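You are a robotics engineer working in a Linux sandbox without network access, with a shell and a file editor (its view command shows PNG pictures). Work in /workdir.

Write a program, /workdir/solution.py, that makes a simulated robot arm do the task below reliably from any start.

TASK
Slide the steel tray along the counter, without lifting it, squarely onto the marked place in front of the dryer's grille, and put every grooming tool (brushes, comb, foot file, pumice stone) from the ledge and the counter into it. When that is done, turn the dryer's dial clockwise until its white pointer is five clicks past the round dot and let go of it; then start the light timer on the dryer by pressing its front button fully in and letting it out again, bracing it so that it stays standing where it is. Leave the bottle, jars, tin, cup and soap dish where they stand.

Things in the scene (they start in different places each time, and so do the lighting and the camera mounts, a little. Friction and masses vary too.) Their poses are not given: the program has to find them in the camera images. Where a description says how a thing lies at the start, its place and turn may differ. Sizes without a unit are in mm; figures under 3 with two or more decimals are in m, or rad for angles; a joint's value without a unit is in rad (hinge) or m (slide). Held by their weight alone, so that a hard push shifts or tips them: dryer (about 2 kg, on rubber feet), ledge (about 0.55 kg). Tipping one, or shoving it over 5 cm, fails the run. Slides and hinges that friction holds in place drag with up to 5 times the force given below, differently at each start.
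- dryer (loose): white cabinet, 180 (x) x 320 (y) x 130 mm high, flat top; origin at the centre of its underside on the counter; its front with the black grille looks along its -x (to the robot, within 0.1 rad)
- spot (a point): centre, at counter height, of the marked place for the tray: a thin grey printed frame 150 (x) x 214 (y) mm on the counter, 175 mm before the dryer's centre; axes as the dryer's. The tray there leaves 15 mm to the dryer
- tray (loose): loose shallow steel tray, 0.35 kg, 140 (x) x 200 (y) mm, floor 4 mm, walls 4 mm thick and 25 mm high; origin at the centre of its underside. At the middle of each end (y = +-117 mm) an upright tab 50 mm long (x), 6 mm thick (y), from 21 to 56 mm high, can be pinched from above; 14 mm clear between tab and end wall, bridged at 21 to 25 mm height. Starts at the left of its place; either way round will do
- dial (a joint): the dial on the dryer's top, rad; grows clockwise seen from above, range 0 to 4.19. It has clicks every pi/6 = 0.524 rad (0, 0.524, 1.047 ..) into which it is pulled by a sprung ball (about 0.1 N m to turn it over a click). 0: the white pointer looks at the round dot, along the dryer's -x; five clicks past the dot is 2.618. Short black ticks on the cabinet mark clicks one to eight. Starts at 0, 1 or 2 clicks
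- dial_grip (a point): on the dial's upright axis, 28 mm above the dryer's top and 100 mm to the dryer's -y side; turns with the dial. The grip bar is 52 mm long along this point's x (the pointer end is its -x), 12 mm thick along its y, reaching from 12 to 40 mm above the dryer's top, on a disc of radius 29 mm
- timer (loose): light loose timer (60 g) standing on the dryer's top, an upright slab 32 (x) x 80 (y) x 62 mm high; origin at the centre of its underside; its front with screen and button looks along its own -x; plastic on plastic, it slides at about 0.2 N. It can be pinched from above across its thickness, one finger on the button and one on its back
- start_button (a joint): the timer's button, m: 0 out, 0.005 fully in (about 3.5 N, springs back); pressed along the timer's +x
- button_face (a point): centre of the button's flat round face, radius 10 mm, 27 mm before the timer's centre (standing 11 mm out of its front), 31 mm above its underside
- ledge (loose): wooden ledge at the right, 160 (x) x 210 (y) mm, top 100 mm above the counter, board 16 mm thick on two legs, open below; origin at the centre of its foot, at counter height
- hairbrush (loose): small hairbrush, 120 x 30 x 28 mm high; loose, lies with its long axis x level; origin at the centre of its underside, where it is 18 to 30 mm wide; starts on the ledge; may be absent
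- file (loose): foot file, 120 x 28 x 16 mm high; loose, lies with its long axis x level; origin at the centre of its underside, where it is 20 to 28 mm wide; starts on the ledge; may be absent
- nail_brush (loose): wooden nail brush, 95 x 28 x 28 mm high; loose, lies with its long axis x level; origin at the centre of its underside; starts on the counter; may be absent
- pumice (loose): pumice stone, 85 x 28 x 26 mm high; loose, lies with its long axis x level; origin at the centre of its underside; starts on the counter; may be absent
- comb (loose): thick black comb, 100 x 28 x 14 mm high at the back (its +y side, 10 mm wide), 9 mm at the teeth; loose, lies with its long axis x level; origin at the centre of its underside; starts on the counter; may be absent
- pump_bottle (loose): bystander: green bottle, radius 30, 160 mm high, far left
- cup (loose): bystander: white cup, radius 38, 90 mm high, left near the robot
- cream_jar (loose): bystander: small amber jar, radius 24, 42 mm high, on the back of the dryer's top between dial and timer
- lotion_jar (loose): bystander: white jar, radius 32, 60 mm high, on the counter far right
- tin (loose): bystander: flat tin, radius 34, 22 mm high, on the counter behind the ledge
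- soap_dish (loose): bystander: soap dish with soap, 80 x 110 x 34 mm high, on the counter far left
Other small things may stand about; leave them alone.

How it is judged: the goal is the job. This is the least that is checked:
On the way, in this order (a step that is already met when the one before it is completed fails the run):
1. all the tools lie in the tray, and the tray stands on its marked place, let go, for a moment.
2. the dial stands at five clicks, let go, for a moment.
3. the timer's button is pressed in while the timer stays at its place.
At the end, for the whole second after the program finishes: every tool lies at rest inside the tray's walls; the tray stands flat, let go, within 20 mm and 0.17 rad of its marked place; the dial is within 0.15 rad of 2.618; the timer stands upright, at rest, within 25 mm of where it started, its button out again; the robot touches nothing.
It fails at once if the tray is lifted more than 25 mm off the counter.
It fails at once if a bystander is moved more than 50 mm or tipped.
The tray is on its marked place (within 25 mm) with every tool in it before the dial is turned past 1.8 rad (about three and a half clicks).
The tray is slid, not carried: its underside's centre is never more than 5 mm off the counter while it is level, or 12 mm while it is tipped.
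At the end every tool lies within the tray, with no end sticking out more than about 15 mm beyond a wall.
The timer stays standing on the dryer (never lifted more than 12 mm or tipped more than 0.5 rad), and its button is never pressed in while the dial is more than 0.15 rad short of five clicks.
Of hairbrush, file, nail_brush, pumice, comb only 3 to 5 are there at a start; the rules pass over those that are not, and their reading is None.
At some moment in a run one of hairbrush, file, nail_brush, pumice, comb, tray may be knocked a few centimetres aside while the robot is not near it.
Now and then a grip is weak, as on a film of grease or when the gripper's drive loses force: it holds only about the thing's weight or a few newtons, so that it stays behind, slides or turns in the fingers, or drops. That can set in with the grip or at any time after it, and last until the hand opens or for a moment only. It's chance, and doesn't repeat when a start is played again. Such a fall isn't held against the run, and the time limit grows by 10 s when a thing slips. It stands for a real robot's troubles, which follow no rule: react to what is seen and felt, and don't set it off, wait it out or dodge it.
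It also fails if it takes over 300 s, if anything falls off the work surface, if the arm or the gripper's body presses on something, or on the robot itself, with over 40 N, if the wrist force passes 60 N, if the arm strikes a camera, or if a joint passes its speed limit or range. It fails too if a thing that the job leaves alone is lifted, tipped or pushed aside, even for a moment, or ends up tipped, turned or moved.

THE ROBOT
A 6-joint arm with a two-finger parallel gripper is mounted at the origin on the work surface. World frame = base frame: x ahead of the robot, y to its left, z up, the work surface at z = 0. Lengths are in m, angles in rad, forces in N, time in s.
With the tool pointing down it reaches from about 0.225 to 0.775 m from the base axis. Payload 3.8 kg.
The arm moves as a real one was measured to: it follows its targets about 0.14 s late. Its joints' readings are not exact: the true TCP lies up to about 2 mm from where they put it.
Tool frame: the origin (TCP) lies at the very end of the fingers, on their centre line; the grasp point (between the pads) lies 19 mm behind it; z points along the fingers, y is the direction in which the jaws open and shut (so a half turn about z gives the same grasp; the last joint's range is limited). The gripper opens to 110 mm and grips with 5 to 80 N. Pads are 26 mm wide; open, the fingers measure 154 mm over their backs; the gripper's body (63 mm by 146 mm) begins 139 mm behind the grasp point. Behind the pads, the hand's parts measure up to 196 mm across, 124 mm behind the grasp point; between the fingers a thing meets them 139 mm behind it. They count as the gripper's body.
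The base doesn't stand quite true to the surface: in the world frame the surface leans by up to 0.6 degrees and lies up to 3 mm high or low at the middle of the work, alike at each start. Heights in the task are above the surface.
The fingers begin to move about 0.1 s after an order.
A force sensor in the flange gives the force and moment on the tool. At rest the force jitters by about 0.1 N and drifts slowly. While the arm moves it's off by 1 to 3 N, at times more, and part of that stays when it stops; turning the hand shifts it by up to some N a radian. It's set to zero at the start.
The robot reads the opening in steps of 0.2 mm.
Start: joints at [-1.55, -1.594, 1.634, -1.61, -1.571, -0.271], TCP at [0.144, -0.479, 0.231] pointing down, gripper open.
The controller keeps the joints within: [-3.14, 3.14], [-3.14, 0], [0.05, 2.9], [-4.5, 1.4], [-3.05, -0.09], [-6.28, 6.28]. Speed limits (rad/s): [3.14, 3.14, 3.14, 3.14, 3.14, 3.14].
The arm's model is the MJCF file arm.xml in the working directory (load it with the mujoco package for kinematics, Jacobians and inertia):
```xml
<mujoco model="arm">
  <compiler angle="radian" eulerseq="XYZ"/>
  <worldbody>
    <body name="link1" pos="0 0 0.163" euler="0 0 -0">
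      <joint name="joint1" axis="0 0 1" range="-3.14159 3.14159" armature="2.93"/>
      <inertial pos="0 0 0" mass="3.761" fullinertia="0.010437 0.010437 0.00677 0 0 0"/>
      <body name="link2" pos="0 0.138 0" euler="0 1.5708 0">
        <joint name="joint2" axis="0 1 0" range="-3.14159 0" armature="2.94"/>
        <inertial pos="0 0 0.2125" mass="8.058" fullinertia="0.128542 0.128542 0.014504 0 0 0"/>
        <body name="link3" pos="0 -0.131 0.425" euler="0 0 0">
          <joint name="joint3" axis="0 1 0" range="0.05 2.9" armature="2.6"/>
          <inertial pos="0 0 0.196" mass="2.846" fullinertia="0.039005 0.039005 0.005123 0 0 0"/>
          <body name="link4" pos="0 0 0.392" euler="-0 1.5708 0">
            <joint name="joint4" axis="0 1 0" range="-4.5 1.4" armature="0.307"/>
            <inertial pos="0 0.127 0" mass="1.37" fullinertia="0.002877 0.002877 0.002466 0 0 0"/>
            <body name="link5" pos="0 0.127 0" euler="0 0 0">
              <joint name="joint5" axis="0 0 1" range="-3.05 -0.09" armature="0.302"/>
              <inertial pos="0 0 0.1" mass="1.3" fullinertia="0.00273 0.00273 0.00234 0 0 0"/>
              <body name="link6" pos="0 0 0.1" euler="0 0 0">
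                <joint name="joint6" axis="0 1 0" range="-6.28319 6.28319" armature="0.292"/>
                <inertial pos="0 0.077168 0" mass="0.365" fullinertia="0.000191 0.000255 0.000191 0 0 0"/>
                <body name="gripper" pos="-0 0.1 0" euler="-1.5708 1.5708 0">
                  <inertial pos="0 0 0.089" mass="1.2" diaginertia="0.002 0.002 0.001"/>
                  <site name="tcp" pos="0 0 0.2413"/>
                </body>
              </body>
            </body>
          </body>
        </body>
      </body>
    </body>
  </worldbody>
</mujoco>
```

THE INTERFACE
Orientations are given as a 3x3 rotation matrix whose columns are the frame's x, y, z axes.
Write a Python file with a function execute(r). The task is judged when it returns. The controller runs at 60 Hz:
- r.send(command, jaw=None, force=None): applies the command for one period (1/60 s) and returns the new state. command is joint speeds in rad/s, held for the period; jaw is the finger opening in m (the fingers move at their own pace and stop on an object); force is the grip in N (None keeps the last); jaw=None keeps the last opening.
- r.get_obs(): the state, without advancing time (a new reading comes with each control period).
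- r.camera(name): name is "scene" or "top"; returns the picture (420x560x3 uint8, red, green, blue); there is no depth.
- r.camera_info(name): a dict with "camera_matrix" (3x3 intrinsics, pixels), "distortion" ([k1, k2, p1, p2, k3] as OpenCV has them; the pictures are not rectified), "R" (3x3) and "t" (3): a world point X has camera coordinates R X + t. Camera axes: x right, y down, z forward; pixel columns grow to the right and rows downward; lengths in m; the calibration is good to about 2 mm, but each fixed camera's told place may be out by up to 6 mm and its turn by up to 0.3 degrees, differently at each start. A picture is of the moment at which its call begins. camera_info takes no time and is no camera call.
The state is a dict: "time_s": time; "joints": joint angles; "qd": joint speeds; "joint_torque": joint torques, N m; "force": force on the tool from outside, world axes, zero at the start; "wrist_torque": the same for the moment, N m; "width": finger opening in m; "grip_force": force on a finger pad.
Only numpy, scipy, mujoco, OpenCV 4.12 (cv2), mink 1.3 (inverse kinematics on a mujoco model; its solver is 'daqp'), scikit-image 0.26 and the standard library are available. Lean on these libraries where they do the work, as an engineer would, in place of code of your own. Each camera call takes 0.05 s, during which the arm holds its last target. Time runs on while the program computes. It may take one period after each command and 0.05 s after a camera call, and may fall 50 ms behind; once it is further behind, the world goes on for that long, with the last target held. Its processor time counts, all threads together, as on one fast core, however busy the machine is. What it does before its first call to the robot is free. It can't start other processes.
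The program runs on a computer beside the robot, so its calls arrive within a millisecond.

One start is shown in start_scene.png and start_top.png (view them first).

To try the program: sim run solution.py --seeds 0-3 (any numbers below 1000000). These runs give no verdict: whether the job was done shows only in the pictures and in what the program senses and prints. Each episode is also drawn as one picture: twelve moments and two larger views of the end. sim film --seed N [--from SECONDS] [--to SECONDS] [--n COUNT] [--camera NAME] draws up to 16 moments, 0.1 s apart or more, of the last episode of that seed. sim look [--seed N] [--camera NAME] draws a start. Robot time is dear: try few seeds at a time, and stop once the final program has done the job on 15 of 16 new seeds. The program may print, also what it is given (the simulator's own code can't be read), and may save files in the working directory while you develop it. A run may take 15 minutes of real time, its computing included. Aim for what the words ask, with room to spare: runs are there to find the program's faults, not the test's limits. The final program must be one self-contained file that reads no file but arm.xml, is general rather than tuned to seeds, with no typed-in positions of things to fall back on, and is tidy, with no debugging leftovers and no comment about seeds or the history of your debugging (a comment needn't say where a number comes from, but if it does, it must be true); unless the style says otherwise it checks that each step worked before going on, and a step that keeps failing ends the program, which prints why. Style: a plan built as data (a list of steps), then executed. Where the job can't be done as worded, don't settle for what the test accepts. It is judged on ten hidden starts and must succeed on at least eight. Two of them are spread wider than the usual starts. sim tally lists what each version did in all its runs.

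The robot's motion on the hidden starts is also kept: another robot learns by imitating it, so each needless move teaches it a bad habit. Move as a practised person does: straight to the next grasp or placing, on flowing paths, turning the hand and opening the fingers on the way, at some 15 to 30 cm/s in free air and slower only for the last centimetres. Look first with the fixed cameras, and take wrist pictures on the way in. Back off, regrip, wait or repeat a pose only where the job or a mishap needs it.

View /workdir/start_scene.png

View /workdir/start_top.png

```bash
cd /workdir; ls -la; cat arm.xml | head -5; sim --help; sim run --help; sim look --help; sim film --help; nproc; python -V
```

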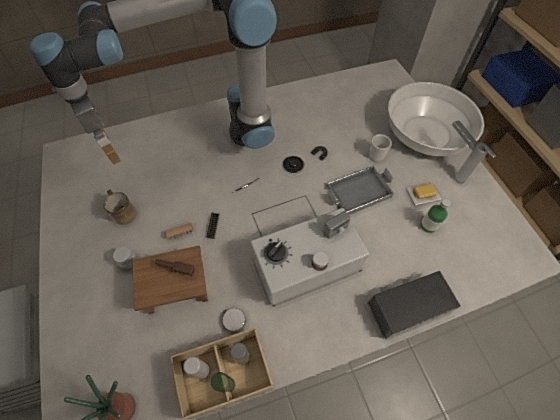

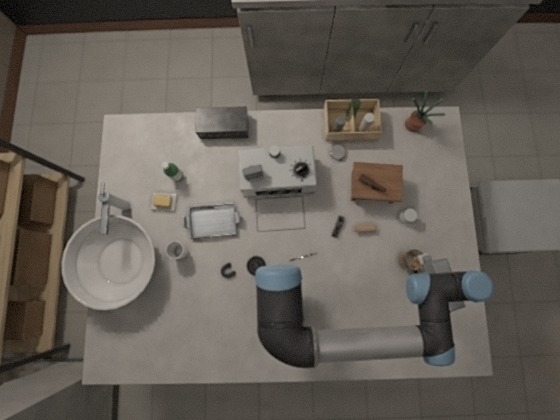

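```text
total 652
drwxr-xr-x  3 agent agent   4096 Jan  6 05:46 .
drwxr-xr-x 23 root  root    4096 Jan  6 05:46 ..
-rw-r--r--  1 agent agent   1907 Jan  1  1970 arm.xml
drwxr-xr-x  2 agent agent   4096 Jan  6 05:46 pics
-rw-r--r--  1 agent agent 340695 Jan  1  1970 start_scene.png
-rw-r--r--  1 agent agent 303250 Jan  1  1970 start_top.png
<mujoco model="arm">
  <compiler angle="radian" eulerseq="XYZ"/>
  <worldbody>
    <body name="link1" pos="0 0 0.163" euler="0 0 -0">
      <joint name="joint1" axis="0 0 1" range="-3.14159 3.14159" armature="2.93"/>
usage: sim [-h] {run,look,film,tally} ...

positional arguments:
  {run,look,film,tally}

options:
  -h, --help            show this help message and exit
usage: sim run [-h] [--seeds SEEDS] [--film] program

positional arguments:
  program

options:
  -h, --help     show this help message and exit
  --seeds SEEDS
  --film
usage: sim look [-h] [--seed SEED] [--camera CAMERA]

options:
  -h, --help       show this help message and exit
  --seed SEED
  --camera CAMERA
usage: sim film [-h] [--seed SEED] [--from START] [--to STOP] [--n N]
                [--camera CAMERA]

options:
  -h, --help       show this help message and exit
  --seed SEED
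  --from START
  --to STOP
  --n N
  --camera CAMERA
4
Python 3.13.15
```

```bash
cd /workdir; mkdir -p dev data; sim look --seed 1 ; sim look --seed 1 --camera top; ls -la pics
cat > dev/grab.py <<'E'
import numpy as np, pickle, time, os
def execute(r):
    d={'obs':r.get_obs()}
    for c in ('scene','top'):
        d[c]=[r.camera(c) for _ in range(4)]
        d[c+'_info']=r.camera_info(c)
        print(c,d[c+'_info'])
    print(d['obs'])
    n=len(os.listdir('/workdir/data'))
    pickle.dump(d,open('/workdir/data/g%03d.pkl'%n,'wb'))
E
time sim run dev/grab.py --seeds 0-1; ls data pics; sim tally
```

```text
picture: /workdir/pics/look_1.png
picture: /workdir/pics/look_2.png
total 636
drwxr-xr-x 2 agent agent   4096 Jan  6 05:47 .
drwxr-xr-x 5 agent agent   4096 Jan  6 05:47 ..
-rw-r--r-- 1 agent agent 339290 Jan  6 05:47 look_1.png
-rw-r--r-- 1 agent agent 300762 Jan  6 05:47 look_2.png
seed 0: ran (1.7 s)
  peaks (forces smoothed over 0.04 s; joint_speed as a share of its limit): {'wrist_N': 0.03, 'joint_speed': 0.0}
  printed:
    scene {'camera_matrix': array([[344.0586467 ,   0.        , 280.13082144],
           [  0.        , 344.0586467 , 209.45738928],
           [  0.        ,   0.        ,   1.        ]]), 'distortion': array([-0.06986393,  0.        ,  0.        ,  0.        ,  0.        ]), 'R': array([[ 0.32167521,  0.94683823,  0.00473493],
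           [ 0.81276788, -0.27355441, -0.51436986],
           [-0.48572979,  0.16930843, -0.85755538]]), 't': array([-0.14131735, -0.31572855,  1.44490041])}
    top {'camera_matrix': array([[330.44011524,   0.        , 283.08464756],
           [  0.        , 330.44011524, 207.30894316],
           [  0.        ,   0.        ,   1.        ]]), 'distortion': array([-0.02497014,  0.        ,  0.        ,  0.        ,  0.        ]), 'R': array([[ 0.02123081, -0.99976016,  0.00537289],
           [-0.97946634, -0.02187693, -0.2004173 ],
           [ 0.20048678, -0.00100754, -0.97969589]]), 't': array([-0.013574  ,  0.47612593,  1.38352848])}
    {'time_s': 0.0, 'joints': array([-1.550304, -1.594296,  1.6338  , -1.610304, -1.5708  , -0.271308]), 'qd': array([ 0.00188233, -0.00087286, -0.00371465, -0.00168037, -0.0027788 ,
           -0.00034171]), 'joint_torque': array([-3.85888246e-02, -2.34728294e+01, -2.45603255e+01, -2.83641039e+00,
           -1.90091630e-02,  9.07290174e-03]), 'force': array([0., 0., 0.]), 'wrist_torque': array([-3.98621999e-05, -5.60873888e-04,  3.39278448e-04]), 'grip_force': 0.0, 'width': 0.110547}
seed 1: ran (1.7 s)
  peaks (forces smoothed over 0.04 s; joint_speed as a share of its limit): {'wrist_N': 0.03, 'joint_speed': 0.0}
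  printed:
    scene {'camera_matrix': array([[344.0586467 ,   0.        , 280.13082144],
           [  0.        , 344.0586467 , 209.45738928],
           [  0.        ,   0.        ,   1.        ]]), 'distortion': array([-0.06986393,  0.        ,  0.        ,  0.        ,  0.        ]), 'R': array([[ 0.32932439,  0.94417373, -0.00902302],
           [ 0.8273235 , -0.29314662, -0.47916686],
           [-0.45506183,  0.15033638, -0.87767745]]), 't': array([-0.14906712, -0.3527727 ,  1.42201389])}
    top {'camera_matrix': array([[330.44011524,   0.        , 283.08464756],
           [  0.        , 330.44011524, 207.30894316],
           [  0.        ,   0.        ,   1.        ]]), 'distortion': array([-0.02497014,  0.        ,  0.        ,  0.        ,  0.        ]), 'R': array([[-1.03856317e-01, -9.94592299e-01, -1.57555707e-04],
           [-9.73069255e-01,  1.01641634e-01, -2.06894183e-01],
           [ 2.05791375e-01, -2.13339552e-02, -9.78363313e-01]]), 't': array([0.03860105, 0.47812119, 1.36335202])}
    {'time_s': 0.0, 'joints': array([-1.550304, -1.594296,  1.6338  , -1.610304, -1.5708  , -0.271296]), 'qd': array([-0.00057612,  0.00086017, -0.00319031, -0.00034872,  0.00406231,
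            0.0027603 ]), 'joint_torque': array([-3.36673832e-02, -2.35025893e+01, -2.45490930e+01, -2.83304004e+00,
            6.06940716e-03,  2.11290873e-02]), 'force': array([0., 0., 0.]), 'wrist_torque': array([0.00650085, 0.00433365, 0.00244959]), 'grip_force': 0.0, 'width': 0.110547}
2 run
data:
g000.pkl
g001.pkl

pics:
look_1.png
look_2.png
version 1, dev/grab.py: 2 runs, on seeds 0-1; peak wrist force 0 N, highest fall 0 mm, largest shift of a thing to be left alone 0 mm
The program as it stands hasn't run.

real	0m6.267s
user	0m0.032s
sys	0m0.005s
```

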